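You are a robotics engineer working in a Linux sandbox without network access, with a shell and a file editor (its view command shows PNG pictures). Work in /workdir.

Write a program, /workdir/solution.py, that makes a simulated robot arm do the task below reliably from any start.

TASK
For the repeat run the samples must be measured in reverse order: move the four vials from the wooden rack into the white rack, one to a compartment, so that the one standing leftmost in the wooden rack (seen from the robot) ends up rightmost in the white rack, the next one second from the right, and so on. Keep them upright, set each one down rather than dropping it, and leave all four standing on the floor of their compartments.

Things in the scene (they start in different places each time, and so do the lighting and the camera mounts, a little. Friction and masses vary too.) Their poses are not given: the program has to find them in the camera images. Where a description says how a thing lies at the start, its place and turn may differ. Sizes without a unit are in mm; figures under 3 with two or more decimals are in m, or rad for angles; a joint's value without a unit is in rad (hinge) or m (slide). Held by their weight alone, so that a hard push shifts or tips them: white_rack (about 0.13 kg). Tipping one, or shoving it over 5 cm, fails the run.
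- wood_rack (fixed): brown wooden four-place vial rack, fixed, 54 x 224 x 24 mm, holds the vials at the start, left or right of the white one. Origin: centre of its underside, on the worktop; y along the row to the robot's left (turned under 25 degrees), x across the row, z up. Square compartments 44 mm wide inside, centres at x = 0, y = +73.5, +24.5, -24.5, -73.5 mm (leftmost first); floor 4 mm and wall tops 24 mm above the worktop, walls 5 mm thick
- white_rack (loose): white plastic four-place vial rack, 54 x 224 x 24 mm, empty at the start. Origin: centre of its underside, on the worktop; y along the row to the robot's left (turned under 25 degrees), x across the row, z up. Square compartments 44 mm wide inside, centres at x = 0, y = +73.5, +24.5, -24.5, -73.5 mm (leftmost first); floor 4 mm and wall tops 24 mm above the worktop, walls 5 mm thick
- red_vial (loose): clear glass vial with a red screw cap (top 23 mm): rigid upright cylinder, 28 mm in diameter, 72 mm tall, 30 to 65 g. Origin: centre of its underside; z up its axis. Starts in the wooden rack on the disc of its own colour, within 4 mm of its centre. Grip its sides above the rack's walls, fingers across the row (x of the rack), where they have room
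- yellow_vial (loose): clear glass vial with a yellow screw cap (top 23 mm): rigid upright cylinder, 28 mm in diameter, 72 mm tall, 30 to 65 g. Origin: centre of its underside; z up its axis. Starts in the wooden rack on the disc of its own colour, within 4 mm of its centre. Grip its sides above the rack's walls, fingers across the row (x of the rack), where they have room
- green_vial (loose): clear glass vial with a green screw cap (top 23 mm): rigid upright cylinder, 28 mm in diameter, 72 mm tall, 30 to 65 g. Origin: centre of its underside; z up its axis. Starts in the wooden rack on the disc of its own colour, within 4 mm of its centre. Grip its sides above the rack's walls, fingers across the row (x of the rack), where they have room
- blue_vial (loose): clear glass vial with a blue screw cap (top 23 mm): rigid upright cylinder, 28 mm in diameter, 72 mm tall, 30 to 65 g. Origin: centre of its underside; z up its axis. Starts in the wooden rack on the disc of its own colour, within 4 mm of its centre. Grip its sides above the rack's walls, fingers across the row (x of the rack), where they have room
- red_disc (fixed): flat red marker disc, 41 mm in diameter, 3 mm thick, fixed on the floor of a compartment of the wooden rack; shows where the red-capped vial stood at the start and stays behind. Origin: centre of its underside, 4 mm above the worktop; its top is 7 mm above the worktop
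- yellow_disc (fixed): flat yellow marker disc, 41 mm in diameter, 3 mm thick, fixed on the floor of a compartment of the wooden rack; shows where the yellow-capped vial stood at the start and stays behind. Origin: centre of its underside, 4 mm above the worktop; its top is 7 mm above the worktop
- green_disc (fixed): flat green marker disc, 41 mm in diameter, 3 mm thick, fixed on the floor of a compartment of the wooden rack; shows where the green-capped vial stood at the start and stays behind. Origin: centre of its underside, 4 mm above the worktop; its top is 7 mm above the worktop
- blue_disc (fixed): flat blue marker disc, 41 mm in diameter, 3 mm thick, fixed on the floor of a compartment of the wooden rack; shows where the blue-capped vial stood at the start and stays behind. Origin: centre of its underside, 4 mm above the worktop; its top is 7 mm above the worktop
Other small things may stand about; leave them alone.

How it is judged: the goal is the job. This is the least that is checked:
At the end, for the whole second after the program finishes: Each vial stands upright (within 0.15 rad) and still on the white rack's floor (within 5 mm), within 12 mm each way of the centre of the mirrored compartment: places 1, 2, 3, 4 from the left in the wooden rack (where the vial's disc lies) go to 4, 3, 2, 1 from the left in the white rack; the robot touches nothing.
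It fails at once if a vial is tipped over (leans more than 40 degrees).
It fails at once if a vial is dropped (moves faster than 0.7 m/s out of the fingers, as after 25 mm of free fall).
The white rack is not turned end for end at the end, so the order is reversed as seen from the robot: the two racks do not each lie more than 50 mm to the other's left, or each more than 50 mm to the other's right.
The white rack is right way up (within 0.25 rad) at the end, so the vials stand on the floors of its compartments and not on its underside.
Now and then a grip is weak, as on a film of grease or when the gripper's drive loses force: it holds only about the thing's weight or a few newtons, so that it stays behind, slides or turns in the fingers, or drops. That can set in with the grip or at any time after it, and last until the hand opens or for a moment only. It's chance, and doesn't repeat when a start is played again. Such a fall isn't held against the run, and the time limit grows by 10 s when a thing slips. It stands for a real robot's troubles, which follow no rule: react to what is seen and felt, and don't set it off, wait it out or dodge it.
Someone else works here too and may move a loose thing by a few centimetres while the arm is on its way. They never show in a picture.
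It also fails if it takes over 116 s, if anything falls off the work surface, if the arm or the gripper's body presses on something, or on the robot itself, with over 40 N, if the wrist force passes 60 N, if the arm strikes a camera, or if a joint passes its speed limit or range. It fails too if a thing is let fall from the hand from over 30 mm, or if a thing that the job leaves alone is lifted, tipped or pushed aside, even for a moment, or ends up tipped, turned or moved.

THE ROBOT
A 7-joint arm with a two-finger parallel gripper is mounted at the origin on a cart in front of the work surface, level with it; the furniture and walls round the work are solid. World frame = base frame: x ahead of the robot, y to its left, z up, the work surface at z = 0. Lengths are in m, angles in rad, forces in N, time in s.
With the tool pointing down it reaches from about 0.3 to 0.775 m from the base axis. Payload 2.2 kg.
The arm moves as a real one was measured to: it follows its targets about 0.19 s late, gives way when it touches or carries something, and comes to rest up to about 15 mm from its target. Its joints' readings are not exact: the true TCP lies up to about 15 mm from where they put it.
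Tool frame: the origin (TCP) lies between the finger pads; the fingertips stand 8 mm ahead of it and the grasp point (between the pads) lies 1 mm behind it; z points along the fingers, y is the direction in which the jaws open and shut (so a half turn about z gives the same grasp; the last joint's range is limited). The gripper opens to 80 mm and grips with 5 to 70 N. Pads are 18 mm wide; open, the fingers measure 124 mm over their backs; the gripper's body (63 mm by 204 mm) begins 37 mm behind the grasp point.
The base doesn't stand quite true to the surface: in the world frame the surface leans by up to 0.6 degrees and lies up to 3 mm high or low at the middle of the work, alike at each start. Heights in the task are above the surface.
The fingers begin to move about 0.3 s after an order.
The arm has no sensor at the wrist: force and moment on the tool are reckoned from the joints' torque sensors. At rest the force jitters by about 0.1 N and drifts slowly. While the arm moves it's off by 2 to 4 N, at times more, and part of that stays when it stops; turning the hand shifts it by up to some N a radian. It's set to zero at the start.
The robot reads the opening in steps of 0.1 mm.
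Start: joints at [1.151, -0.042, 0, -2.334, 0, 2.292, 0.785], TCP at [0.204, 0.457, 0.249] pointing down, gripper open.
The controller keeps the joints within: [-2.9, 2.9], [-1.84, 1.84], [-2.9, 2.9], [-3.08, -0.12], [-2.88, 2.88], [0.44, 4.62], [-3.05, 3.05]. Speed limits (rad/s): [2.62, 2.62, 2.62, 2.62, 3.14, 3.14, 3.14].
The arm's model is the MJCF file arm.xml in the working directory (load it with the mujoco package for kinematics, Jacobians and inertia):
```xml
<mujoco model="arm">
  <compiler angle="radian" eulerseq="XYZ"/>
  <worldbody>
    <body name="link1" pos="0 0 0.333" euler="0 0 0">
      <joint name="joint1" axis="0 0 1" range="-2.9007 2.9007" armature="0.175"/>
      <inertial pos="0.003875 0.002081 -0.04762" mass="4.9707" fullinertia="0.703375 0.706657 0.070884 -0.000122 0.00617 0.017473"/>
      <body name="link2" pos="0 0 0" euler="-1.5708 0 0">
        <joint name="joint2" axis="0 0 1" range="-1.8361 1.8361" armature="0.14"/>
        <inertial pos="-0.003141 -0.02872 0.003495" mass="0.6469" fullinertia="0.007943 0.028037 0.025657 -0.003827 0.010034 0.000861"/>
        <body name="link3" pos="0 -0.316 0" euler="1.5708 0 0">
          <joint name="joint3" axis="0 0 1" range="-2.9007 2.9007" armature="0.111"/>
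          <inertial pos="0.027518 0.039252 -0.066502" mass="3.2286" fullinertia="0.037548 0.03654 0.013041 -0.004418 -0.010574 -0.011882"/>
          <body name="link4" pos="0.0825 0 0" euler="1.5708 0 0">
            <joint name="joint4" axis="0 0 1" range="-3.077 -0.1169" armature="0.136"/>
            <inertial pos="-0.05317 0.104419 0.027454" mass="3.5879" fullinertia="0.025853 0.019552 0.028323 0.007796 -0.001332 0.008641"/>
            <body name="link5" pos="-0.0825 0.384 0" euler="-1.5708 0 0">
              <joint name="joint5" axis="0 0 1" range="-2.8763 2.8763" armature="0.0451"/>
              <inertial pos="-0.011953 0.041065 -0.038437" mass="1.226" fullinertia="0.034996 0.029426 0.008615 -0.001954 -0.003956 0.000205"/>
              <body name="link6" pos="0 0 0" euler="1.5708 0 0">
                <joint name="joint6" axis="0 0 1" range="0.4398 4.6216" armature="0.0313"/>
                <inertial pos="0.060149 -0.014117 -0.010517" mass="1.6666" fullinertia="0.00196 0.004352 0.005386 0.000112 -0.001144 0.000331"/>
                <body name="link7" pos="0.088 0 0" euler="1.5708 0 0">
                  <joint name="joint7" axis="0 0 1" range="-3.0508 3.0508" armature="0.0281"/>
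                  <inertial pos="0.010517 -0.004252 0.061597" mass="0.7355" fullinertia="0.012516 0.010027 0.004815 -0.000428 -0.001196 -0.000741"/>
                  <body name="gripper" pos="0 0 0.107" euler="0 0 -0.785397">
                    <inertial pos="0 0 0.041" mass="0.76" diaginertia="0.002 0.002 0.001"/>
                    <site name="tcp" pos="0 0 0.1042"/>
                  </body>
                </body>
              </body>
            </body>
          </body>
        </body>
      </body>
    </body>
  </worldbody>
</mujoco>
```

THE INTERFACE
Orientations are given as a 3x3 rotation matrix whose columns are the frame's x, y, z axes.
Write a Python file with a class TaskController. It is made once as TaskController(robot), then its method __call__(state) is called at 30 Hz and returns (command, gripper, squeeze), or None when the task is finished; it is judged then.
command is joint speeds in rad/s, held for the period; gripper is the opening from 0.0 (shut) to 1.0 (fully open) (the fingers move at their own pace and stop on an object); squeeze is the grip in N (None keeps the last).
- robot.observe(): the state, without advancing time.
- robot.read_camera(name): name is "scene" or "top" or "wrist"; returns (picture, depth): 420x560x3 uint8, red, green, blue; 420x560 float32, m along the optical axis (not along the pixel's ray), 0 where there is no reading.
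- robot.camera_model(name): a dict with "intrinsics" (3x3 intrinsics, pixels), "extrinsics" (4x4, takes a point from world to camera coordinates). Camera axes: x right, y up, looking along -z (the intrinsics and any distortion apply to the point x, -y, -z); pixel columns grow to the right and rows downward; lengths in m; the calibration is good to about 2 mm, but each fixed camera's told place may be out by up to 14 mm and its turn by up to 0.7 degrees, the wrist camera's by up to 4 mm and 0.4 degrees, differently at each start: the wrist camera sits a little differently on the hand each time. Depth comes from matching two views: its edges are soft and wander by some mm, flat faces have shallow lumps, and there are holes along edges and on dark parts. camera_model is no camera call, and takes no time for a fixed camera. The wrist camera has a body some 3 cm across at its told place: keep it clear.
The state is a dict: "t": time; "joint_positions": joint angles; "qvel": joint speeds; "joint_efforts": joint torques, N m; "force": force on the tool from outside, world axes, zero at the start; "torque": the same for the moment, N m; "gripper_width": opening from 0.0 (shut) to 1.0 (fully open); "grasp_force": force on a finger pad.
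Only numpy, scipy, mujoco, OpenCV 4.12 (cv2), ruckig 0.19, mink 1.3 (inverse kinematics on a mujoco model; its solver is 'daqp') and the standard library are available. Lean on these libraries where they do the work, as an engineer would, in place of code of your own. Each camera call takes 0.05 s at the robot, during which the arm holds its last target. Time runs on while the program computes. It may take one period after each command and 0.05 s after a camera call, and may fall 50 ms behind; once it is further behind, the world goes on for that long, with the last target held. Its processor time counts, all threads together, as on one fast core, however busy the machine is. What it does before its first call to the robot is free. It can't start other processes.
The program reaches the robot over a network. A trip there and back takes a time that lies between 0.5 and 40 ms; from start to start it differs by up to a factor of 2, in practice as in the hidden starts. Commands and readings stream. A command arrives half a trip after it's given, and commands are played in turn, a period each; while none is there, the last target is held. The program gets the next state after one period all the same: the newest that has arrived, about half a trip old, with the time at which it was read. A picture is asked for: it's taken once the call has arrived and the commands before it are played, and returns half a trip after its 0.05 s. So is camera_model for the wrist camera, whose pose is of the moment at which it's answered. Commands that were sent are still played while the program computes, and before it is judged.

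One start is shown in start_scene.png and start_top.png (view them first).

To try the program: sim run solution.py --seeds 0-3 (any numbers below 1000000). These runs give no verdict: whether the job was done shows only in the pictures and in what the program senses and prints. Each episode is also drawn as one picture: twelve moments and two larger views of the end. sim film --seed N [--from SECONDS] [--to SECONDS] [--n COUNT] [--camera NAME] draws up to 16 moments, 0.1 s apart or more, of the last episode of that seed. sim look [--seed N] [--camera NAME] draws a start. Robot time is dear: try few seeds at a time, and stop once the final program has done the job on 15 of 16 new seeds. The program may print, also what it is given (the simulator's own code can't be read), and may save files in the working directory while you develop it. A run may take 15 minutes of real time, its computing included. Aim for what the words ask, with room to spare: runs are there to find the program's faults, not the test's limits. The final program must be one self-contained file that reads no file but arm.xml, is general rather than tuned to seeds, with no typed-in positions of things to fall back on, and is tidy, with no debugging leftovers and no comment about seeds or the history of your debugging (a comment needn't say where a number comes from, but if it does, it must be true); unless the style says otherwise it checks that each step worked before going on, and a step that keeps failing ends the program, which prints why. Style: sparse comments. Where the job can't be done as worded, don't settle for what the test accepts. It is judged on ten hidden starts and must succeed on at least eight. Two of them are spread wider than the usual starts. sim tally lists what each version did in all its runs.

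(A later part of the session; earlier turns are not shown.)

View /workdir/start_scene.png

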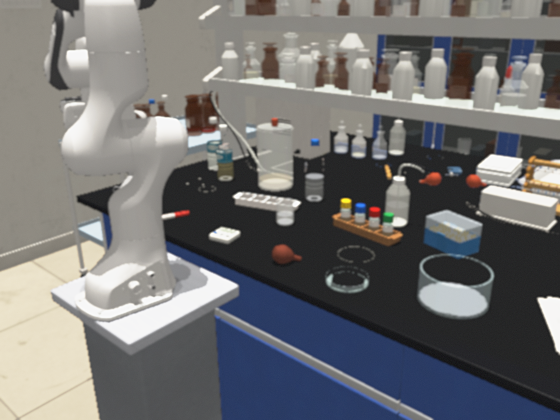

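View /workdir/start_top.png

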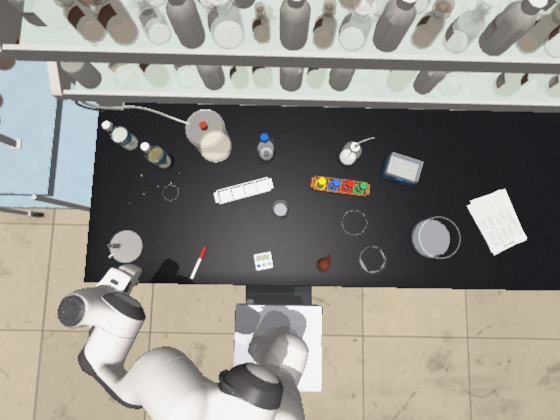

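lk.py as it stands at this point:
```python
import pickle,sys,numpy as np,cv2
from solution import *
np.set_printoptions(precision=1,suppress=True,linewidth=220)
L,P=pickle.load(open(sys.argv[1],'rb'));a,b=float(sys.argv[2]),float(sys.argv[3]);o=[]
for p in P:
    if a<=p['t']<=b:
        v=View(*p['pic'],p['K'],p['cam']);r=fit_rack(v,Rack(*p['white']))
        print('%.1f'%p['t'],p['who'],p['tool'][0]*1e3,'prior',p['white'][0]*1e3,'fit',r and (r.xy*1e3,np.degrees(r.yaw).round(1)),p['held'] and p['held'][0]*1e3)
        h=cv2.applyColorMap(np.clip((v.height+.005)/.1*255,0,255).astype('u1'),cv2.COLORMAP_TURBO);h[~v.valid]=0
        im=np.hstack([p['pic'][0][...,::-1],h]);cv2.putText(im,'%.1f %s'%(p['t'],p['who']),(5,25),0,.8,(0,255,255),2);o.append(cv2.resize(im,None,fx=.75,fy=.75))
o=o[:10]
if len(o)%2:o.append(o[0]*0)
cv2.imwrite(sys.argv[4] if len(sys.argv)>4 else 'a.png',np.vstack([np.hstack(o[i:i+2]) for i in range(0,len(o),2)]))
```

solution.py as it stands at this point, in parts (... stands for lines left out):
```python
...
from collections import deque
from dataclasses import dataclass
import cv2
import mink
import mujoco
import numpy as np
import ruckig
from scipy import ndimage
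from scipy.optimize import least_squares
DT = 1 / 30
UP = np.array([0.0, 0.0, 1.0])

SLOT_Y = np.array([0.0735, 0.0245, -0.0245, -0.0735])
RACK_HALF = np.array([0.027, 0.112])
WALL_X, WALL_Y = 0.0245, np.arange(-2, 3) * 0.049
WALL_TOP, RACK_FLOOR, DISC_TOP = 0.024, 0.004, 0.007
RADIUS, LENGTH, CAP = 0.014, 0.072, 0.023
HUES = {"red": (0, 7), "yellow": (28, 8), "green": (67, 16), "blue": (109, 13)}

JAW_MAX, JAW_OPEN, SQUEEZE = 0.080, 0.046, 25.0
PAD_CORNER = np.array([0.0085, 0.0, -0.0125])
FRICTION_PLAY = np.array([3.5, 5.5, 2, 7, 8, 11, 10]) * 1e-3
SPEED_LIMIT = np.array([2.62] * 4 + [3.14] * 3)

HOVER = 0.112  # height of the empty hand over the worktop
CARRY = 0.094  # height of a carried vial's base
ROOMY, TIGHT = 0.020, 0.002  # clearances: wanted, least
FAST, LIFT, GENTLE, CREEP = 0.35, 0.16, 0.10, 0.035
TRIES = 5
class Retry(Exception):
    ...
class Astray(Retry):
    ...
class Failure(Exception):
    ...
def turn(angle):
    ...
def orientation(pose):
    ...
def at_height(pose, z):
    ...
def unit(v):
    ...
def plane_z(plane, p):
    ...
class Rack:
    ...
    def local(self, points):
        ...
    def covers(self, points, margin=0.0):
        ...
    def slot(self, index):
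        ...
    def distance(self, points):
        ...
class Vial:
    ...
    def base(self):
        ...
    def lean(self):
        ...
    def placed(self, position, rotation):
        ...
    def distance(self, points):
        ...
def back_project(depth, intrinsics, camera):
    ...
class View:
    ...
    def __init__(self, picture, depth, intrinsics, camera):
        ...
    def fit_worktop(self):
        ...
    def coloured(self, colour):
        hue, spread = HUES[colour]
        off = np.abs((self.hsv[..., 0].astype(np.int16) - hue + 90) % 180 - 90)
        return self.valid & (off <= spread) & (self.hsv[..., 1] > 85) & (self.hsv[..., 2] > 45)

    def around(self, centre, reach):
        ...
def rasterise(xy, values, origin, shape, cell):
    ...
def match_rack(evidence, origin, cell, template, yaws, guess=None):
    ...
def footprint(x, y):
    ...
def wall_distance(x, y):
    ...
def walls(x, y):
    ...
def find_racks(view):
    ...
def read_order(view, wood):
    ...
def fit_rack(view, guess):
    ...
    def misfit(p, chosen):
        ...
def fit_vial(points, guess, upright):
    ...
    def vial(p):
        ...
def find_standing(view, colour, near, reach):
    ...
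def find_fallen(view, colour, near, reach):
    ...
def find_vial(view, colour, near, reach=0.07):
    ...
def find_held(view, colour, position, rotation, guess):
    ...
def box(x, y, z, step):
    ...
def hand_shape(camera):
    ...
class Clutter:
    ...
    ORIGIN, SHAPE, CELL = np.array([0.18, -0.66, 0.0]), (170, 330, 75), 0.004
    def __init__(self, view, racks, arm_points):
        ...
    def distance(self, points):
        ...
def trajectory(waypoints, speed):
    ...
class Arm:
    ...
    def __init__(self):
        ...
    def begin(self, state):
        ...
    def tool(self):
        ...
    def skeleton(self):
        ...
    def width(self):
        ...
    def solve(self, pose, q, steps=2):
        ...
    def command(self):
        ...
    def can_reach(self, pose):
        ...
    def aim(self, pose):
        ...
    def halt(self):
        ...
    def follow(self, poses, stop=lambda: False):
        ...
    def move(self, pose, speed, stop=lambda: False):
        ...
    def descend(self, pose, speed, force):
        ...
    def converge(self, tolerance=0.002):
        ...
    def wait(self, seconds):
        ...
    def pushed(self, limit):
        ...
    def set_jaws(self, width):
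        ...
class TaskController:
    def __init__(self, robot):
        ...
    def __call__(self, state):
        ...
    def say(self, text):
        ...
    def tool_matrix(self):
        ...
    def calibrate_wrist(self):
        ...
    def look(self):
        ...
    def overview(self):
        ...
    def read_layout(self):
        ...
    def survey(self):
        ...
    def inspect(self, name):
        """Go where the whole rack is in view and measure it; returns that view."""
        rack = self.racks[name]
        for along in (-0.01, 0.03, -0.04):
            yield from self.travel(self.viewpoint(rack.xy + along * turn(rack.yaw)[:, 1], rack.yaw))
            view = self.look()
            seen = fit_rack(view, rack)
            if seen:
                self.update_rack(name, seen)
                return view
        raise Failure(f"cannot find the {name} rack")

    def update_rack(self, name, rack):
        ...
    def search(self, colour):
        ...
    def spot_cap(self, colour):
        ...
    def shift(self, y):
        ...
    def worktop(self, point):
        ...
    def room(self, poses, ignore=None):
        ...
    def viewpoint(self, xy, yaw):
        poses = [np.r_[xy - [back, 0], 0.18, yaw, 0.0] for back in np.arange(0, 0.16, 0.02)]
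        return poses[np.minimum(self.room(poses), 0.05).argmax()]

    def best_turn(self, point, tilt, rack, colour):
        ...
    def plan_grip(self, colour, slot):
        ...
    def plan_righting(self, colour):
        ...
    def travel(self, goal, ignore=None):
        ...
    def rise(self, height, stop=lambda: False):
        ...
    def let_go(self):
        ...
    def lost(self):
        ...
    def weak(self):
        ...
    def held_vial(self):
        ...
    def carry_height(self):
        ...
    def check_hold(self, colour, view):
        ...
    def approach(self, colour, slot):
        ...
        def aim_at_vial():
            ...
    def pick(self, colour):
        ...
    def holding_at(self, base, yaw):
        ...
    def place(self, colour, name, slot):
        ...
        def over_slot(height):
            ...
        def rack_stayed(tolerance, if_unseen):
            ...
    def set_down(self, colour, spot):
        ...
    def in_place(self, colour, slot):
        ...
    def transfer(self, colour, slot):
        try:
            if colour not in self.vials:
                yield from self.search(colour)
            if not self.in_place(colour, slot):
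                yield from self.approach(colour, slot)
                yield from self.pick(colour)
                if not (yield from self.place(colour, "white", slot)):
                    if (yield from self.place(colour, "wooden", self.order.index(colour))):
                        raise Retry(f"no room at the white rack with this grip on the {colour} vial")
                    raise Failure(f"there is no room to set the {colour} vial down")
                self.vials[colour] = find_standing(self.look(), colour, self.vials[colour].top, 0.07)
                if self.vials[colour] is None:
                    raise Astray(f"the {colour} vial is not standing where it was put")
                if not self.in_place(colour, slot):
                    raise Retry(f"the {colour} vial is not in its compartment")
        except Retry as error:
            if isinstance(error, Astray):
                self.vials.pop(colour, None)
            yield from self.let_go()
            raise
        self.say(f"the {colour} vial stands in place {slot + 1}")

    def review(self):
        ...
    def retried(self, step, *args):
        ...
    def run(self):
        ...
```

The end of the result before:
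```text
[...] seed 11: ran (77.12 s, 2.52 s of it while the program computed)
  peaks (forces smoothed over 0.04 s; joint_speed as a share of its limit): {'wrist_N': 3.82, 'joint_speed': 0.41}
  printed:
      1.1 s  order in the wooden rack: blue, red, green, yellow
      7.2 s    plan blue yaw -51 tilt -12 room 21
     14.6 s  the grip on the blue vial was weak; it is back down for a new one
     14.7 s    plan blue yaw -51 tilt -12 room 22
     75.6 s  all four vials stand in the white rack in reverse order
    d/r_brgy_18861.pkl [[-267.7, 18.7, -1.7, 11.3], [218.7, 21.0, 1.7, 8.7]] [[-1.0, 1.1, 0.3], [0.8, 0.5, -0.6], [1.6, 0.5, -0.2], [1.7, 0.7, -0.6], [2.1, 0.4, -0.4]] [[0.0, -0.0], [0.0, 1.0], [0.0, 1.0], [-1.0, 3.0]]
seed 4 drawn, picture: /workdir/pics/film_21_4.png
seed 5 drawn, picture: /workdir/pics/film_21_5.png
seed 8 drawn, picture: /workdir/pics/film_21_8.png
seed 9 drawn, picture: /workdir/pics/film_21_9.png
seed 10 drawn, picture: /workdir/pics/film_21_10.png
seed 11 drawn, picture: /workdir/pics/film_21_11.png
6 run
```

```bash
cd /workdir; python - <<'E'
import pickle,numpy as np
for f,t in (('d/r_bgyr_18778.pkl',33.1),('d/r_gbyr_18770.pkl',26.9),('d/r_brgy_18861.pkl',14.6)):
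    L,P=pickle.load(open(f,'rb'))
    print([('%.2f'%l[0]['t'],round(l[0]['gripper_width']*80,1),round(l[0]['grasp_force'],1),round(l[2][2]*1e3)) for l in L if t-4.2<l[0]['t']<t-1.8][::2])
    print([(round(p['t'],1),p['who'],p['held'] and np.round(p['held'][0]*1e3,1)) for p in P if t-6<p['t']<t+.1])
E
python lk.py d/r_rgby_18785.pkl 70 83
```

View /workdir/a.png

```text
[('28.91', 27.7, 3.9, 154), ('28.98', 27.3, 25.0, 154), ('29.04', 27.3, 25.0, 153), ('29.11', 27.3, 25.0, 152), ('29.18', 27.3, 25.0, 152), ('29.30', 27.3, 25.0, 152), ('29.37', 27.3, 25.0, 152), ('29.43', 27.3, 25.0, 153), ('29.50', 27.3, 25.0, 153), ('29.57', 27.3, 25.0, 153), ('29.63', 27.3, 25.0, 152), ('29.70', 27.3, 25.0, 150), ('29.77', 27.3, 25.0, 146), ('29.83', 27.3, 25.0, 140), ('29.90', 27.3, 25.0, 131), ('29.97', 27.3, 25.0, 120), ('30.03', 27.3, 25.0, 109), ('30.10', 27.3, 25.0, 99), ('30.17', 27.3, 25.0, 91), ('30.23', 27.3, 25.0, 86), ('30.30', 27.3, 25.0, 83), ('30.37', 27.3, 25.0, 82), ('30.43', 27.3, 25.0, 83), ('30.50', 27.3, 25.0, 84), ('30.57', 27.3, 25.0, 85), ('30.63', 27.3, 25.0, 85), ('30.70', 27.3, 25.0, 85), ('30.77', 27.3, 25.0, 85), ('30.83', 27.3, 25.0, 85), ('30.90', 27.3, 25.0, 84), ('30.97', 27.3, 25.0, 83), ('31.03', 27.3, 25.0, 81), ('31.10', 27.3, 25.0, 78), ('31.17', 27.3, 25.0, 75), ('31.23', 27.3, 25.0, 72)]
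[(29.3, 'pick', array([ -0.9,  -0. , -19.9])), (31.4, 'set_down', array([ -0.8,  -0.3, -15.7]))]
[('22.71', 46.0, 0.0, 71), ('22.77', 46.0, 0.0, 71), ('22.84', 46.0, 0.0, 71), ('22.91', 46.0, 0.0, 71), ('22.98', 46.0, 0.0, 70), ('23.04', 46.0, 0.0, 70), ('23.11', 46.0, 0.0, 70), ('23.23', 46.0, 0.0, 70), ('23.30', 46.0, 0.0, 70), ('23.37', 46.0, 0.0, 69), ('23.43', 46.0, 0.0, 69), ('23.50', 46.0, 0.0, 69), ('23.57', 43.3, 0.0, 69), ('23.63', 37.6, 0.0, 69), ('23.70', 31.2, 0.0, 69), ('23.77', 27.3, 25.0, 69), ('23.83', 27.3, 25.0, 69), ('23.90', 27.3, 25.0, 69), ('23.97', 27.4, 18.7, 69), ('24.03', 27.7, 3.9, 69), ('24.10', 27.7, 3.4, 69), ('24.17', 27.7, 3.4, 69), ('24.23', 27.7, 3.4, 69), ('24.30', 27.7, 3.4, 69), ('24.43', 27.7, 3.4, 69), ('24.49', 27.7, 3.4, 69), ('24.56', 27.7, 3.4, 69), ('24.62', 27.3, 25.0, 69), ('24.69', 27.3, 25.0, 69), ('24.76', 27.3, 25.0, 69), ('24.82', 27.3, 25.0, 69), ('24.89', 27.3, 25.0, 69), ('24.96', 27.3, 25.0, 69), ('25.02', 27.3, 25.0, 69), ('25.09', 27.3, 25.0, 69)]
[(21.1, 'aim_at_vial', None), (23.2, 'aim_at_vial', None), (24.4, 'pick', array([  0.9,  -0. , -20.1])), (25.1, 'set_down', array([  1. ,  -0.6, -20.3]))]
[('10.42', 46.0, 0.0, 72), ('10.48', 46.0, 0.0, 72), ('10.55', 46.0, 0.0, 71), ('10.62', 46.0, 0.0, 71), ('10.68', 46.0, 0.0, 71), ('10.82', 46.0, 0.0, 70), ('10.88', 46.0, 0.0, 70), ('10.95', 46.0, 0.0, 70), ('11.02', 46.0, 0.0, 70), ('11.08', 46.0, 0.0, 70), ('11.15', 43.3, 0.0, 70), ('11.22', 37.6, 0.0, 70), ('11.28', 31.2, 0.0, 70), ('11.35', 27.3, 25.0, 70), ('11.42', 27.3, 25.0, 70), ('11.48', 27.3, 25.0, 70), ('11.55', 27.6, 8.5, 70), ('11.62', 27.6, 6.6, 70), ('11.68', 27.6, 6.5, 70), ('11.75', 27.6, 6.5, 70), ('11.82', 27.6, 6.5, 70), ('11.88', 27.6, 6.5, 70), ('12.01', 27.6, 6.5, 70), ('12.07', 27.6, 6.5, 70), ('12.14', 27.6, 6.5, 70), ('12.21', 27.6, 6.5, 70), ('12.28', 27.6, 6.5, 69), ('12.34', 27.6, 6.5, 68), ('12.41', 27.6, 6.5, 68), ('12.47', 27.6, 6.5, 68), ('12.54', 27.6, 6.5, 68), ('12.61', 27.6,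 6.5, 68), ('12.68', 27.6, 6.5, 68), ('12.74', 27.6, 6.5, 68)]
[(9.0, 'aim_at_vial', None), (10.8, 'aim_at_vial', None), (11.9, 'pick', array([  2. ,  -0. , -15.6])), (12.9, 'set_down', array([  2. ,  -0.7, -16.3]))]
70.8 set_down [541.  275.3  66.9] prior [563.9 206.1] fit None [  3.5  -0.5 -15.5]
72.6 transfer [540.7 274.3 115.7] prior [563.9 206.1] fit (array([565.1, 205.9]), np.float64(19.8)) None
74.2 inspect [528.8 196.7 180. ] prior [563.9 206.1] fit (array([564.7, 204.8]), np.float64(19.8)) None
75.2 search [527.2 196.7 179.7] prior [564.7 204.8] fit (array([564.6, 204.7]), np.float64(19.8)) None
80.3 search [552.3 104.4 178.7] prior [564.7 204.8] fit (array([564.3, 202. ]), np.float64(19.7)) None
81.6 inspect [529.2 193.1 180. ] prior [564.7 204.8] fit (array([564.5, 204.9]), np.float64(19.8)) None
```

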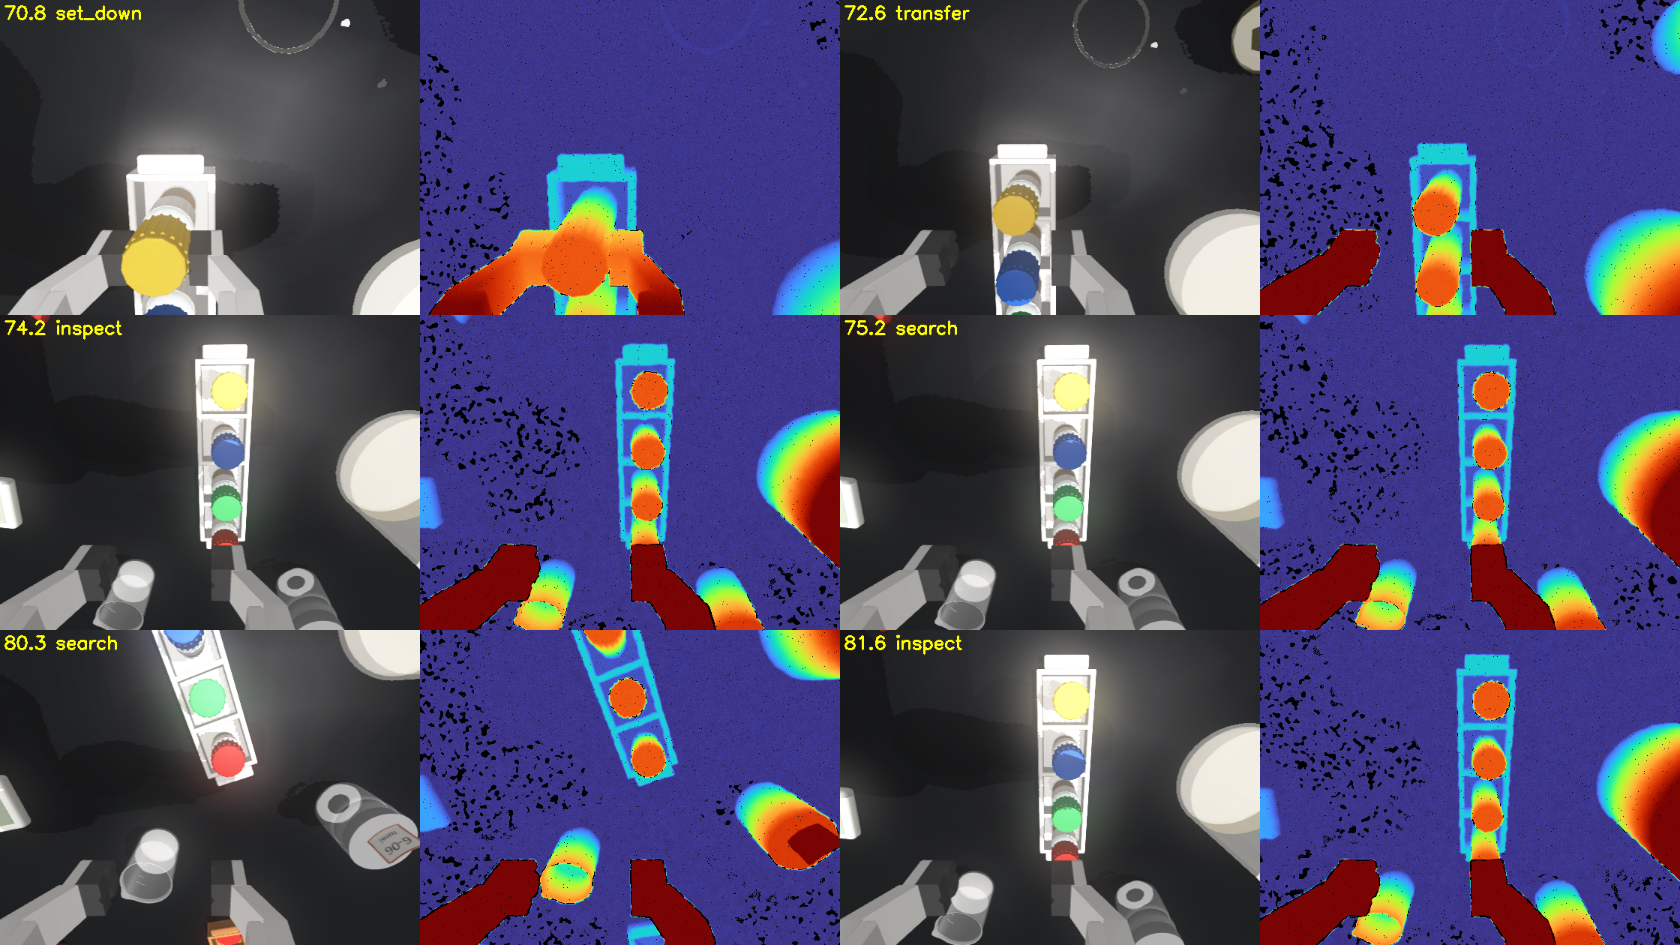

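```bash
cd /workdir; cat > wk.py <<'E'
import pickle,glob,sys,numpy as np,cv2
from solution import *
for f in sys.argv[1:]:
    L,P=pickle.load(open(f,'rb'));ev=[];cur=None;since=0
    for l in L:
        s=l[0]
        if l[5]==0 and s['gripper_width']*80<28.5: since+=1
        else: since=0
        w=since>2 and s['grasp_force']<15
        if w and not cur: cur=[round(s['t'],1),round(since/30,1),0,99]
        if w: cur[2]+=1;cur[3]=round(min(cur[3],s['grasp_force']),1)
        if cur and not w: ev.append(cur);cur=None
    o={}
    for p in P:
        if p['who'] in('inspect','aim_at_vial','transfer') and not p['held']:
            v=View(*p['pic'],p['K'],p['cam'])
            for c,t in p['vials'].items():
                k=v.valid&(np.linalg.norm(v.points-t,axis=-1)<.008)
                if k.sum()>50:o.setdefault(c,[]).append(np.median(v.hsv[k],0))
    print(f,ev,{c[0]:(np.min(a,0).astype(int).tolist(),int(np.max(a,0)[0])) for c,a in o.items()})
E
python wk.py d/r_*
```

```text
d/r_bgyr_18318.pkl [] {'b': ([109, 194, 122], 109), 'g': ([67, 155, 100], 67)}
d/r_bgyr_18778.pkl [[28.9, 1.4, 3, 3.5]] {'b': ([107, 169, 122], 110), 'g': ([66, 134, 99], 69), 'y': ([25, 154, 232], 28), 'r': ([1, 156, 190], 2)}
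d/r_brgy_18861.pkl [[11.6, 0.3, 38, 6.5]] {'b': ([107, 182, 146], 110), 'r': ([1, 195, 156], 1), 'g': ([68, 154, 140], 68), 'y': ([25, 144, 233], 30)}
d/r_byrg_18847.pkl [[41.8, 0.2, 34, 3.1]] {'b': ([105, 171, 189], 109), 'y': ([27, 110, 245], 30), 'r': ([1, 179, 206], 1), 'g': ([67, 136, 158], 68)}
d/r_gbyr_18334.pkl [] {'g': ([67, 159, 133], 67), 'b': ([110, 195, 152], 110), 'y': ([23, 178, 206], 24), 'r': ([1, 201, 204], 1)}
d/r_gbyr_18770.pkl [[24.0, 0.3, 16, 3.4], [62.1, 0.3, 230, 14.5]] {'g': ([67, 147, 133], 68), 'b': ([96, 142, 152], 110), 'y': ([23, 97, 203], 30), 'r': ([1, 175, 186], 1)}
d/r_rbyg_18312.pkl [[44.4, 0.2, 10, 3.5]] {'r': ([1, 204, 96], 1), 'b': ([109, 183, 82], 109), 'y': ([23, 168, 206], 26), 'g': ([66, 147, 193], 66)}
d/r_rgby_18785.pkl [[25.2, 0.3, 29, 1.7]] {'r': ([1, 171, 121], 2), 'g': ([66, 92, 111], 78), 'b': ([99, 124, 162], 112), 'y': ([22, 94, 184], 30)}
d/r_rgyb_17869.pkl [] {}
d/r_rgyb_18215.pkl [] {'r': ([1, 200, 117], 1), 'g': ([67, 153, 87], 67), 'y': ([25, 176, 177], 25), 'b': ([110, 192, 137], 110)}
d/r_rybg_18314.pkl [[13.2, 2.2, 3, 3.0]] {'r': ([1, 204, 164], 1), 'y': ([23, 165, 190], 30), 'b': ([106, 183, 143], 110), 'g': ([67, 158, 181], 67)}
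d/r_rygb_18763.pkl [] {'r': ([1, 192, 166], 1), 'y': ([22, 128, 201], 30), 'g': ([66, 86, 144], 78), 'b': ([101, 159, 145], 109)}
```

```bash
cd /workdir; python - <<'E'
s=open('solution.py').read()
def rep(a,b):
    global s
    assert s.count(a)==1,a
    s=s.replace(a,b)
rep('"yellow": (28, 8), "green": (67, 16), "blue": (109, 13)','"yellow": (28, 9), "green": (70, 18), "blue": (106, 16)')
rep('''        return self.valid & (off <= spread) & (self.hsv[..., 1] > 85) & (self.hsv[..., 2] > 45)
''','''        chroma = self.hsv[..., 1] / np.float32(255) * self.hsv[..., 2]
        return self.valid & (off <= spread) & (self.hsv[..., 1] > 60) & (chroma > 30)
''')
rep("0.18, yaw, 0.0] for back","0.21, yaw, 0.0] for back")
rep("for along in (-0.01, 0.03, -0.04):","for along in (-0.03, 0.02, -0.07):")
open('solution.py','w').write(s)
E
cat > mock.py <<'E'
"""My own stand-in world, for exercising the recovery branches."""
import sys,pickle,numpy as np,mujoco,cv2,io,contextlib
import solution as S
COL=dict(red=(220,40,40),yellow=(240,210,60),green=(60,190,90),blue=(40,80,180))
def rack(n,xy,yaw,rgb,free):
    g=lambda s,p:f'<geom type="box" size="{s}" pos="{p}" rgba="{rgb} 1" mass=".013"/>'
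    return f'<body name="{n}" pos="{xy[0]} {xy[1]} 0" euler="0 0 {yaw}">'+('<freejoint/>' if free else '')+g('.027 .1005 .002','0 0 .002')+''.join(g('.0025 .1005 .012',f'{x} 0 .012') for x in(-.0245,.0245))+''.join(g('.027 .0025 .012',f'0 {y*.049} .012') for y in range(-2,3))+''.join(g('.019 .006 .002',f'0 {y} .023') for y in(-.106,.106))+'</body>'
class World:
    def __init__(s,seed,wood=None,white=None):
        r=s.r=np.random.default_rng(seed);side=r.choice([-1,1])
        wood=wood or (r.uniform(.45,.6),side*r.uniform(.17,.33),r.uniform(-.4,.4));white=white or (r.uniform(.45,.6),-side*r.uniform(.17,.33),r.uniform(-.4,.4))
        s.order=list(r.permutation(list(COL)));x=open('arm.xml').read()
        A='contype="2" conaffinity="1"'
        fing=''.join(f'<body name="f{k}" pos="0 0 .1042"><joint name="f{k}" type="slide" axis="0 {k} 0" range="0 .04" damping="100" armature=".5"/><geom {A} type="box" size=".0085 .0045 .0102" pos="0 {k*.0045} -.0023" rgba=".25 .25 .25 1" condim="4" friction="1 .01" solref=".01 1" mass=".02"/><geom {A} type="box" size=".009 .003 .022" pos="0 {k*.012} -.016" rgba=".7 .7 .7 1" mass=".02"/></body>' for k in(-1,1))
        x=x.replace('<site name="tcp" pos="0 0 0.1042"/>',f'<site name="tcp" pos="0 0 0.1042"/><geom name="hand" {A} type="box" size=".029 .102 .033" pos="0 0 .033" rgba=".8 .8 .8 1"/><geom name="cam" {A} group="3" size=".016" pos=".081 .024 .018"/><geom name="wr" {A} type="cylinder" size=".045 .08" pos="0 0 -.08" rgba=".8 .8 .8 1"/>'+fing)
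        w='<geom name="table" type="box" size=".5 1 .02" pos=".7 0 -.02" rgba=".12 .12 .13 1"/>'+rack('wood',wood,wood[2],'.8 .5 .3',0)+rack('white',white,white[2],'.9 .9 .9',1)
        for i,(px,py,rr,h) in enumerate([(.74,.26,.065,.23),(.715,.06,.03,.19),(.705,-.245,.033,.15),(.5,0,.028,.06),(.675,.455,.035,.18),(.66,-.44,.06,.085)]): w+=f'<geom name="junk{i}" type="cylinder" size="{rr} {h/2}" pos="{px} {py} {h/2}" rgba=".7 .7 .7 1"/>'
        for c,y in zip(s.order,S.SLOT_Y):
            p=np.array(wood[:2])+S.turn(wood[2])@[0,y];rgb=' '.join(str(v/255) for v in COL[c]);q=p+r.uniform(-.003,.003,2)
            w+=f'<geom type="cylinder" size=".0205 .0015" pos="{p[0]} {p[1]} .0055" rgba="{rgb} 1"/><body name="{c}" pos="{q[0]} {q[1]} .007"><freejoint name="{c}"/><geom type="cylinder" size=".014 .036" pos="0 0 .036" mass=".05" rgba=".7 .7 .7 1" condim="6" friction=".8 .003 .0003"/><geom type="cylinder" size=".0142 .0116" pos="0 0 .0605" contype="0" conaffinity="0" mass="0" rgba="{rgb} 1"/></body>'
        x=x.replace('<worldbody>','<option timestep=".0020833333" cone="elliptic" impratio="10" integrator="implicitfast" noslip_iterations="2"><flag multiccd="enable"/></option><worldbody>').replace('</worldbody>',w+'</worldbody><equality><joint joint1="f-1" joint2="f1"/></equality>')
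        s.m=m=mujoco.MjModel.from_xml_string(x);s.d=d=mujoco.MjData(m)
        d.qpos[:9]=[1.151,-.042,0,-2.334,0,2.292,.785,.04,.04];s.x=np.load('d/x.npy');m.dof_damping[:7]=np.array([4,6,5,5,3,2,1.])*s.x[3];m.dof_frictionloss[:7]=s.x[6:13]*.8
        s.u=d.qpos[:7].copy();s.buf=[s.u.copy()]*50;s.g=s.gc=.04;s.sq=25;mujoco.mj_forward(m,d);s.F=np.zeros(3);s.gf=0;s.hits=set()
        p=pickle.load(open('d/p0.pkl','rb'));s.top=p['top'][2];s.K=p['wrist'][2]['intrinsics'];s.mount=np.linalg.inv(p['wrist'][2]['extrinsics']@s.T())
    def T(s): T=np.eye(4);T[:3,:3]=s.d.site_xmat[0].reshape(3,3);T[:3,3]=s.d.site_xpos[0];return T
    def observe(s): d=s.d;return dict(t=d.time,joint_positions=d.qpos[:7].copy(),qvel=d.qvel[:7].copy(),force=s.F.copy(),gripper_width=(d.qpos[7]+d.qpos[8])/.08,grasp_force=s.gf)
    def camera_model(s,n): return s.top if n=='top' else dict(intrinsics=s.K,extrinsics=np.linalg.inv(s.T()@s.mount))
    def read_camera(s,n):
        s.tick(np.zeros(7));s.tick(np.zeros(7));c=s.camera_model(n);K=c['intrinsics'];T=np.linalg.inv(c['extrinsics']);v,u=np.mgrid[:420,:560]
        ray=(np.stack([(u-K[0,2])/K[0,0],-(v-K[1,2])/K[1,1],-np.ones(u.shape)],-1)@T[:3,:3].T).reshape(-1,3);N=len(ray);gid=np.zeros(N,'i4');dist=np.zeros(N)
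        kw=dict(m=s.m,d=s.d,pnt=T[:3,3].copy(),vec=ray.ravel(),geomgroup=np.array([1,1,1,0,0,0],'u1'),flg_static=1,bodyexclude=-1,geomid=gid,dist=dist,nray=N,cutoff=9.)
        try: mujoco.mj_multiRay(normal=None,**kw)
        except TypeError: mujoco.mj_multiRay(**kw)
        dep=np.where(gid<0,2.5,dist).reshape(420,560).astype('f4');b=cv2.GaussianBlur(dep,(0,0),1.2);dep=np.where(abs(b-dep)<.02,b,0)
        dep=(dep*(1+s.r.normal(0,.0012,dep.shape))).astype('f4');s.im=(s.m.geom_rgba[gid,:3]*255).reshape(420,560,3).astype('u1');return s.im,dep
    def tick(s,v):
        m,d,x=s.m,s.d,s.x;J=np.zeros((6,m.nv));f=np.zeros(6)
        for k in range(16):
            s.u=s.u+v/480;s.buf.append(s.u);e=s.buf.pop(0)-d.qpos[:7];mujoco.mj_jacSite(m,d,J[:3],J[3:],0);j=J[:,:7]
            d.qfrc_applied[:7]=d.qfrc_bias[:7]+np.array([40,30,50,25,35,25,10])*x[0]*e+j.T@(np.repeat([750*x[1],15*x[2]],3)*(j@e)-np.repeat([37*x[4],2*x[5]],3)*(j@d.qvel[:7]))
            s.gc+=np.clip(s.g-s.gc,-1e-4,1e-4);d.qfrc_applied[7:9]=np.clip(6000*(s.gc-d.qpos[7:9]),-s.sq,40);mujoco.mj_step(m,d)
        s.F[:]=0;s.gf=0
        for i,c in enumerate(d.contact):
            a,b=m.geom_bodyid[[c.geom1,c.geom2]];ra,rb=m.body_rootid[[a,b]]==1
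            if ra!=rb:
                mujoco.mj_contactForce(m,d,i,f);s.F+=(c.frame.reshape(3,3).T@f[:3])*(1 if rb else -1);me,it=(c.geom1,c.geom2) if ra else (c.geom2,c.geom1);mb,ib=m.body(m.geom_bodyid[me]).name,m.body(m.geom_bodyid[it]).name
                if mb[0]=='f' and ib in COL: s.gf+=f[0]/2
                elif f[0]>.2: s.hits.add((m.geom(me).name or mb,m.geom(it).name or ib))
def run(seed,mode,**kw):
    w=World(seed,**kw);c=S.TaskController(w);done=False;which=w.order[w.r.integers(4)];t0=None
    while w.d.time<140:
        r=c(w.observe())
        if r is None:break
        w.g=r[1]*.04;w.tick(r[0]);j=w.d.joint(which)
        if mode=='stay' and not done and c.held and np.linalg.norm(j.qpos[:2]-w.T()[:2,3])<.02:
            w.d.xfrc_applied[w.m.body(which).id,2]=-80;t0=t0 or w.d.time
            if w.d.time>t0+1.2: done=True;w.d.xfrc_applied[:]=0
        if mode in('lie','stand','drop') and not done and j.qpos[2]>.08 and abs(w.d.qvel[0])>.3:
            t0=t0 or w.d.time+w.r.uniform(0,.8)
            if w.d.time>t0:
                done=True
                if mode=='drop': j.qpos[2]-=.032
                else:
                    while 1:
                        p=j.qpos[:2]+w.r.uniform(-.1,.1,2)
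                        if p[0]<.62 and np.hypot(p[0]-.5,p[1])>.09 and all(k.distance(np.r_[p,0])>.06 for k in c.racks.values()):break
                    a=w.r.uniform(0,2*np.pi);h=np.sqrt(.5);ax=np.r_[np.sin(a),-np.cos(a)]
                    j.qpos[:]=[*(p-.036*ax),.0145,h,h*np.cos(a),h*np.sin(a),0] if mode=='lie' else [*p,.001,1,0,0,0];j.qvel[:]=0;print('  put',which,p.round(2),'heading',np.degrees(np.arctan2(ax[1],ax[0])).round())
    b=w.d.body('white');R=b.xmat.reshape(3,3);e=np.array([(w.d.body(k).xpos-b.xpos)@R-[0,S.SLOT_Y[3-i],.004] for i,k in enumerate(w.order)])
    print('RESULT',seed,mode,'OK' if abs(e).max()<.008 and all(w.d.body(k).xmat[8]>.99 for k in COL) else 'FAIL','%.0f s'%w.d.time,w.hits)
    cv2.imwrite(f'd/last{seed}.png',w.im[...,::-1])
def job(a):
    o=io.StringIO()
    with contextlib.redirect_stdout(o):
        try: run(*a)
        except Exception: import traceback;print(traceback.format_exc())
    return ''.join(l for l in o.getvalue().splitlines(True) if 'stands in place' not in l and 'order' not in l)
if __name__=='__main__':
    from multiprocessing import Pool
    with Pool(4) as p:
        for t in p.imap(job,[(int(k),a.split(':')[0]) for a in sys.argv[1:] for k in a.split(':')[1].split(',')]): print(t,end='')
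E
time OMP_NUM_THREADS=1 python mock.py none:0 stay:1 stand:2 lie:3,4,5,6,7
```

```text
 10.6 s  the red vial has moved
Stopped: there is no room for the hand to move the red vial
RESULT 0 none FAIL 11 s set()
  9.2 s  the yellow vial is not where it was
 10.2 s  found the yellow vial, leaning 0 degrees
 25.2 s  the red vial is not where it was
 26.1 s  found the red vial, leaning 0 degrees
 57.9 s  the blue vial slipped out of the fingers
 66.4 s  cannot make out how the blue vial lies
 74.9 s  cannot make out how the blue vial lies
 83.4 s  cannot make out how the blue vial lies
 91.9 s  cannot make out how the blue vial lies
Stopped: 5 tries failed, the last with: cannot make out how the blue vial lies
RESULT 1 stay FAIL 92 s set()
 10.6 s  the green vial is not where it was
 11.5 s  found the green vial, leaning 0 degrees
 14.6 s  the green vial has moved
 16.1 s  the green vial has moved
 19.9 s  the green vial has moved
 21.5 s  the green vial has moved
Stopped: 5 tries failed, the last with: the green vial has moved
RESULT 2 stand FAIL 21 s set()
 10.4 s  the green vial is not where it was
 11.3 s  found the green vial, leaning 0 degrees
 14.5 s  the green vial has moved
 16.0 s  the green vial has moved
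 27.2 s  the white rack is not as expected; looking again
 34.6 s  the white rack is not as expected; looking again
Stopped: there is no room to set the green vial down
RESULT 3 lie FAIL 37 s set()
 10.8 s  the yellow vial has moved
 12.8 s  the yellow vial has moved
 17.2 s  the yellow vial is not where it was
 18.1 s  found the yellow vial, leaning 0 degrees
 21.2 s  the yellow vial is not where it was
 22.1 s  found the yellow vial, leaning 0 degrees
 25.2 s  the yellow vial has moved
Stopped: 5 tries failed, the last with: the yellow vial has moved
RESULT 4 lie FAIL 25 s set()
 10.7 s  the red vial has moved
 12.6 s  the red vial has moved
 16.7 s  the red vial is not where it was
 17.6 s  found the red vial, leaning 0 degrees
 21.7 s  no firm grip on the red vial
 24.9 s  the red vial is not where it was
Stopped: 5 tries failed, the last with: the red vial is not where it was
RESULT 5 lie FAIL 25 s set()
  9.1 s  the red vial is not where it was
 10.0 s  found the red vial, leaning 0 degrees
 13.1 s  the red vial is not where it was
 14.0 s  found the red vial, leaning 0 degrees
 17.0 s  the red vial is not where it was
 17.9 s  found the red vial, leaning 0 degrees
 20.9 s  the red vial is not where it was
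 21.8 s  found the red vial, leaning 0 degrees
 24.7 s  the red vial is not where it was
Stopped: 5 tries failed, the last with: the red vial is not where it was
RESULT 6 lie FAIL 25 s set()
 27.2 s  the green vial is not where it was
 28.2 s  found the green vial, leaning 0 degrees
 31.3 s  the green vial is not where it was
 32.2 s  found the green vial, leaning 0 degrees
 35.3 s  the green vial is not where it was
 36.2 s  found the green vial, leaning 0 degrees
 39.3 s  the green vial is not where it was
 40.3 s  found the green vial, leaning 0 degrees
 43.4 s  the green vial is not where it was
Stopped: 5 tries failed, the last with: the green vial is not where it was
RESULT 7 lie FAIL 43 s set()

real	0m50.090s
user	1m40.921s
sys	1m6.551s
```

View /workdir/d/last6.png

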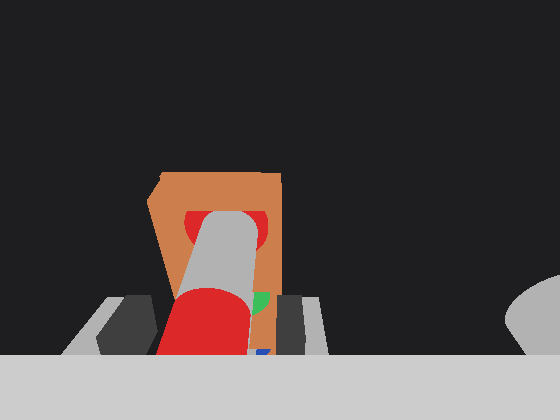

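```bash
cd /workdir; sed -i 's/<geom name="hand" {A} type="box"/<geom name="hand" group="3" {A} type="box"/' mock.py; time OMP_NUM_THREADS=1 python mock.py none:0 stay:1 stand:2 lie:3,4,5,6,7
```

```text
RESULT 0 none OK 62 s set()
 49.9 s  the blue vial slipped out of the fingers
 58.6 s  cannot make out how the blue vial lies
 67.3 s  cannot make out how the blue vial lies
 76.0 s  cannot make out how the blue vial lies
 84.8 s  cannot make out how the blue vial lies
Stopped: 5 tries failed, the last with: cannot make out how the blue vial lies
RESULT 1 stay FAIL 85 s set()
  put yellow [0.6  0.29] heading 94.0
 27.3 s  the vial slipped out of the fingers
 28.2 s  found the yellow vial, leaning 0 degrees
RESULT 2 stand OK 71 s set()
 29.3 s  the white rack is not as expected; looking again
 34.5 s  the white rack is not as expected; looking again
 39.6 s  the white rack is not as expected; looking again
 44.8 s  the white rack is not as expected; looking again
 50.0 s  the white rack is not as expected; looking again
Stopped: cannot set the red vial down in the white rack
RESULT 3 lie FAIL 52 s set()
  put red [ 0.61 -0.03] heading -78.0
 42.6 s  the vial slipped out of the fingers
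 49.6 s  found the red vial, leaning 90 degrees
RESULT 4 lie OK 78 s set()
  put red [0.42 0.1 ] heading -69.0
 13.9 s  the vial slipped out of the fingers
 20.1 s  found the red vial, leaning 90 degrees
 40.8 s  no firm grip on the yellow vial
RESULT 5 lie OK 81 s set()
  put red [ 0.61 -0.11] heading -67.0
 11.7 s  the vial slipped out of the fingers
 18.7 s  found the red vial, leaning 90 degrees
Stopped: there is no room for the hand to move the red vial
RESULT 6 lie FAIL 19 s set()
 30.8 s  the vial slipped out of the fingers
 31.7 s  found the green vial, leaning 0 degrees
 49.9 s  no firm grip on the blue vial
 54.0 s  no firm grip on the blue vial
 58.7 s  no firm grip on the blue vial
 63.4 s  no firm grip on the blue vial
  put blue [0.54 0.13] heading -12.0
 69.6 s  the vial slipped out of the fingers
Stopped: 5 tries failed, the last with: the vial slipped out of the fingers
RESULT 7 lie FAIL 70 s set()

real	0m59.931s
user	3m11.859s
sys	0m14.001s
```

```bash
cd /workdir; cat > md.py <<'E'
import mock,sys,numpy as np,solution as S
np.set_printoptions(precision=3,suppress=True)
o=S.TaskController.say
def say(s,t):
    o(s,t);w=s.robot
    if 'stands' not in t: print('     ',w.T()[:3,3],'gf',w.gf,'w',s.arm.width,w.F,[(k,w.d.body(k).xpos,w.d.body(k).xmat[8].round(2)) for k in w.order],s.held)
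S.TaskController.say=say
fr=S.fit_rack
def f(v,g):
    r=fr(v,g)
    if r is None or np.linalg.norm(r.xy-g.xy)>.004: print('   rack',g.xy,r and r.xy)
    return r
S.fit_rack=f
mock.run(int(sys.argv[1]),sys.argv[2])
E
for a in "3 lie" "1 stay" "7 lie"; do OMP_NUM_THREADS=1 python md.py $a > "d/md_${a// /}.txt" & done; wait; head -c 2500 d/md_*
```

```text
==> d/md_1stay.txt <==
  0.2 s  order in the wooden rack: yellow, red, green, blue
      [0.204 0.457 0.249] gf 0 w 0.07999999986314513 [0. 0. 0.] [(np.str_('yellow'), array([ 0.567, -0.127,  0.007]), np.float64(1.0)), (np.str_('red'), array([ 0.585, -0.17 ,  0.007]), np.float64(1.0)), (np.str_('green'), array([ 0.6  , -0.214,  0.007]), np.float64(1.0)), (np.str_('blue'), array([ 0.617, -0.262,  0.007]), np.float64(1.0))] None
 16.7 s  the yellow vial stands in place 4
 29.2 s  the red vial stands in place 3
 42.2 s  the green vial stands in place 2
 49.9 s  the blue vial slipped out of the fingers

==> d/md_3lie.txt <==
  0.2 s  order in the wooden rack: green, red, yellow, blue
      [0.204 0.457 0.249] gf 0 w 0.07999999986314513 [0. 0. 0.] [(np.str_('green'), array([0.482, 0.369, 0.007]), np.float64(1.0)), (np.str_('red'), array([0.483, 0.323, 0.007]), np.float64(1.0)), (np.str_('yellow'), array([0.487, 0.274, 0.007]), np.float64(1.0)), (np.str_('blue'), array([0.492, 0.228, 0.007]), np.float64(1.0))] None
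 18.8 s  the green vial stands in place 4
   rack [ 0.464 -0.239] [ 0.465 -0.19 ]
 29.3 s  the white rack is not as expected; looking again
      [ 0.465 -0.263  0.088] gf 24.69743902348574 w 0.024212943191156855 [ 0.004 -0.002 -0.487] [(np.str_('green'), array([ 0.463, -0.313,  0.004]), np.float64(1.0)), (np.str_('red'), array([ 0.465, -0.265,  0.036]), np.float64(1.0)), (np.str_('yellow'), array([0.487, 0.274, 0.007]), np.float64(1.0)), (np.str_('blue'), array([0.492, 0.228, 0.007]), np.float64(1.0))] Vial(top=array([-0.001,  0.   , -0.02 ]), axis=array([ 0.006,  0.015, -1.   ]))
   rack [ 0.464 -0.239] [ 0.465 -0.19 ]
 34.5 s  the white rack is not as expected; looking again
      [ 0.465 -0.262  0.087] gf 24.697843585326844 w 0.024212548340973885 [-0.     0.    -0.491] [(np.str_('green'), array([ 0.463, -0.313,  0.004]), np.float64(1.0)), (np.str_('red'), array([ 0.465, -0.264,  0.035]), np.float64(1.0)), (np.str_('yellow'), array([0.487, 0.274, 0.007]), np.float64(1.0)), (np.str_('blue'), array([0.492, 0.228, 0.007]), np.float64(1.0))] Vial(top=array([-0.001,  0.   , -0.02 ]), axis=array([ 0.006,  0.014, -1.   ]))
   rack [ 0.464 -0.239] [ 0.465 -0.19 ]
 39.6 s  the white rack is not as expected; looking again
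      [ 0.465 -0.262  0.087] gf 24.69796611302693 w 0.02421237642592414 [-0.     0.    -0.492] [(np.str_('green'), array([ 0.463, -0.313,  0.004]), np.float64(1.0)), (np.str_('red'), array([ 0.465, -0.264,  0.035]), np.float64(1.0)), (np.str_('yellow'), array([0.487, 0.274, 0.007]), np.float64(1.0)), (np.str_('blue'), array([0.492, 0.228, 0.007]), np.float64(1.0))] Vial(top=array([-0.002,  0.001, -0.02 ]), axis=array([ 0.005,  0.015, -1.   ]))
   rack [ 0.464 -0.239] [ 0.465 -0.19 ]
 44.8 s  the white rack is not as expected; looking again
      [ 0.465 -0.262  0.087] gf 24.6980609300991 w 0.024212240766024313 [-0.     0.    -0.491] [(np.str_('green'), array([ 0.463, -0.313,  0.004]), np.float64(1.0)), (np.str_('red'), array([ 0.465, -0.264,  0.035]), np.float64(1.0)), (np.str_('yellow'), array([0.487, 0.274, 0.007]), np.float64(1.0)), (np.str_('blue'), arr
==> d/md_7lie.txt <==
  0.2 s  order in the wooden rack: red, green, blue, yellow
      [0.204 0.457 0.249] gf 0 w 0.07999999986314513 [0. 0. 0.] [(np.str_('red'), array([0.602, 0.366, 0.007]), np.float64(1.0)), (np.str_('green'), array([0.589, 0.317, 0.007]), np.float64(1.0)), (np.str_('blue'), array([0.578, 0.27 , 0.007]), np.float64(1.0)), (np.str_('yellow'), array([0.569, 0.223, 0.007]), np.float64(1.0))] None
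   rack [ 0.494 -0.314] [ 0.495 -0.31 ]
 20.7 s  the red vial stands in place 4
 30.8 s  the vial slipped out of the fingers
Traceback (most recent call last):
  File "/workdir/solution.py", line 937, in retried
    return (yield from step(*args))
            ^^^^^^^^^^^^^^^^^^^^^^
  File "/workdir/solution.py", line 904, in transfer
    if not (yield from self.place(colour, "white", slot)):
            ^^^^^^^^^^^^^^^^^^^^^^^^^^^^^^^^^^^^^^^^^^^^
  File "/workdir/solution.py", line 870, in place
    yield from self.travel(over_slot(CARRY), colour)
  File "/workdir/solution.py", line 751, in travel
    raise Astray("the vial slipped out of the fingers")
solution.Astray: the vial slipped out of the fingers

During handling of the above exception, another exception occurred:

Traceback (most recent call last):
  File "/workdir/md.py", line 14, in <module>
    mock.run(int(sys.argv[1]),sys.argv[2])
    ~~~~~~~~^^^^^^^^^^^^^^^^^^^^^^^^^^^^^^
  File "/workdir/mock.py", line 53, in run
    r=c(w.observe())
  File "/workdir/solution.py", line 544, in __call__
    next(self.script)
    ~~~~^^^^^^^^^^^^^
  File "/workdir/solution.py", line 951, in run
    yield from self.retried(self.transfer, colour, 3 - self.order.index(colour))
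  File "/workdir/solution.py", line 939, in retried
    self.say(error)
    ~~~~~~~~^^^^^^^
  File "/workdir/md.py", line 6, in say
    if 'stands' not in t: print('     ',w.T()[:3,3],'gf',w.gf,'w',s.arm.width,w.F,[(k,w.d.body(k).xpos,w.d.body(k).xmat[8].round(2)) for k in w.order],s.held)
       ^^^^^^^^^^^^^^^^^
TypeError: argument of type 'Astray' is not iterable
Traceback (most recent call last):
  File "/workdir/solution.py", line 937, in retried
    return (yield from step(*args))
            ^^^^^^^^^^^^^^^^^^^^^^
  File "/workdir/solution.py", line 903, in transfer
    yield from self.pick(colour)
  File "/workdir/solution.py", line 832, in pick
    slid = self.check_hold(colour, self.look()) > 0.006
           ~~~~~~~~~~~~~~~^^^^^^^^^^^^^^^^^^^^^
  File "/workdir/solution.py", line 783, in check_hold
    raise Astray(f"the {colour} vial slipped out of the fingers")
solution.Astray: the blue vial slipped out of the fingers

During handling of the above exception, another exception occurred:

Traceback (most recent call last):
  File "/workdir/md.py", line 14, in <module>
    mock.run(int(sys.argv[1]),sys.argv[2])
    ~~~~~~~~^^^^^^^^^^^^^^^^^^^^^^^^^^^^^^
  File "/workdir/mock.py", line 53, in run
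    r=c(w.observe())
  File "/workdir/solution.py", line 544, in __call__
    next(self.script)
    ~~~~^^^^^^^^^^^^^
  File "/workdir/solution.py", line 951, in run
    yield from self.retried(self.transfer, colour, 3 - self.order.index(colour))
  File "/workdir/solution.py", line 939, in retried
    self.say(error)
    ~~~~~~~~^^^^^^^
  File "/workdir/md.py", line 6, in say
    if 'stands' not in t: print('     ',w.T()[:3,3],'gf',w.gf,'w',s.arm.width,w.F,[(k,w.d.body(k).xpos,w.d.body(k).xmat[8].round(2)) for k in w.order],s.held)
       ^^^^^^^^^^^^^^^^^
TypeError: argument of type 'Astray' is not iterable
```

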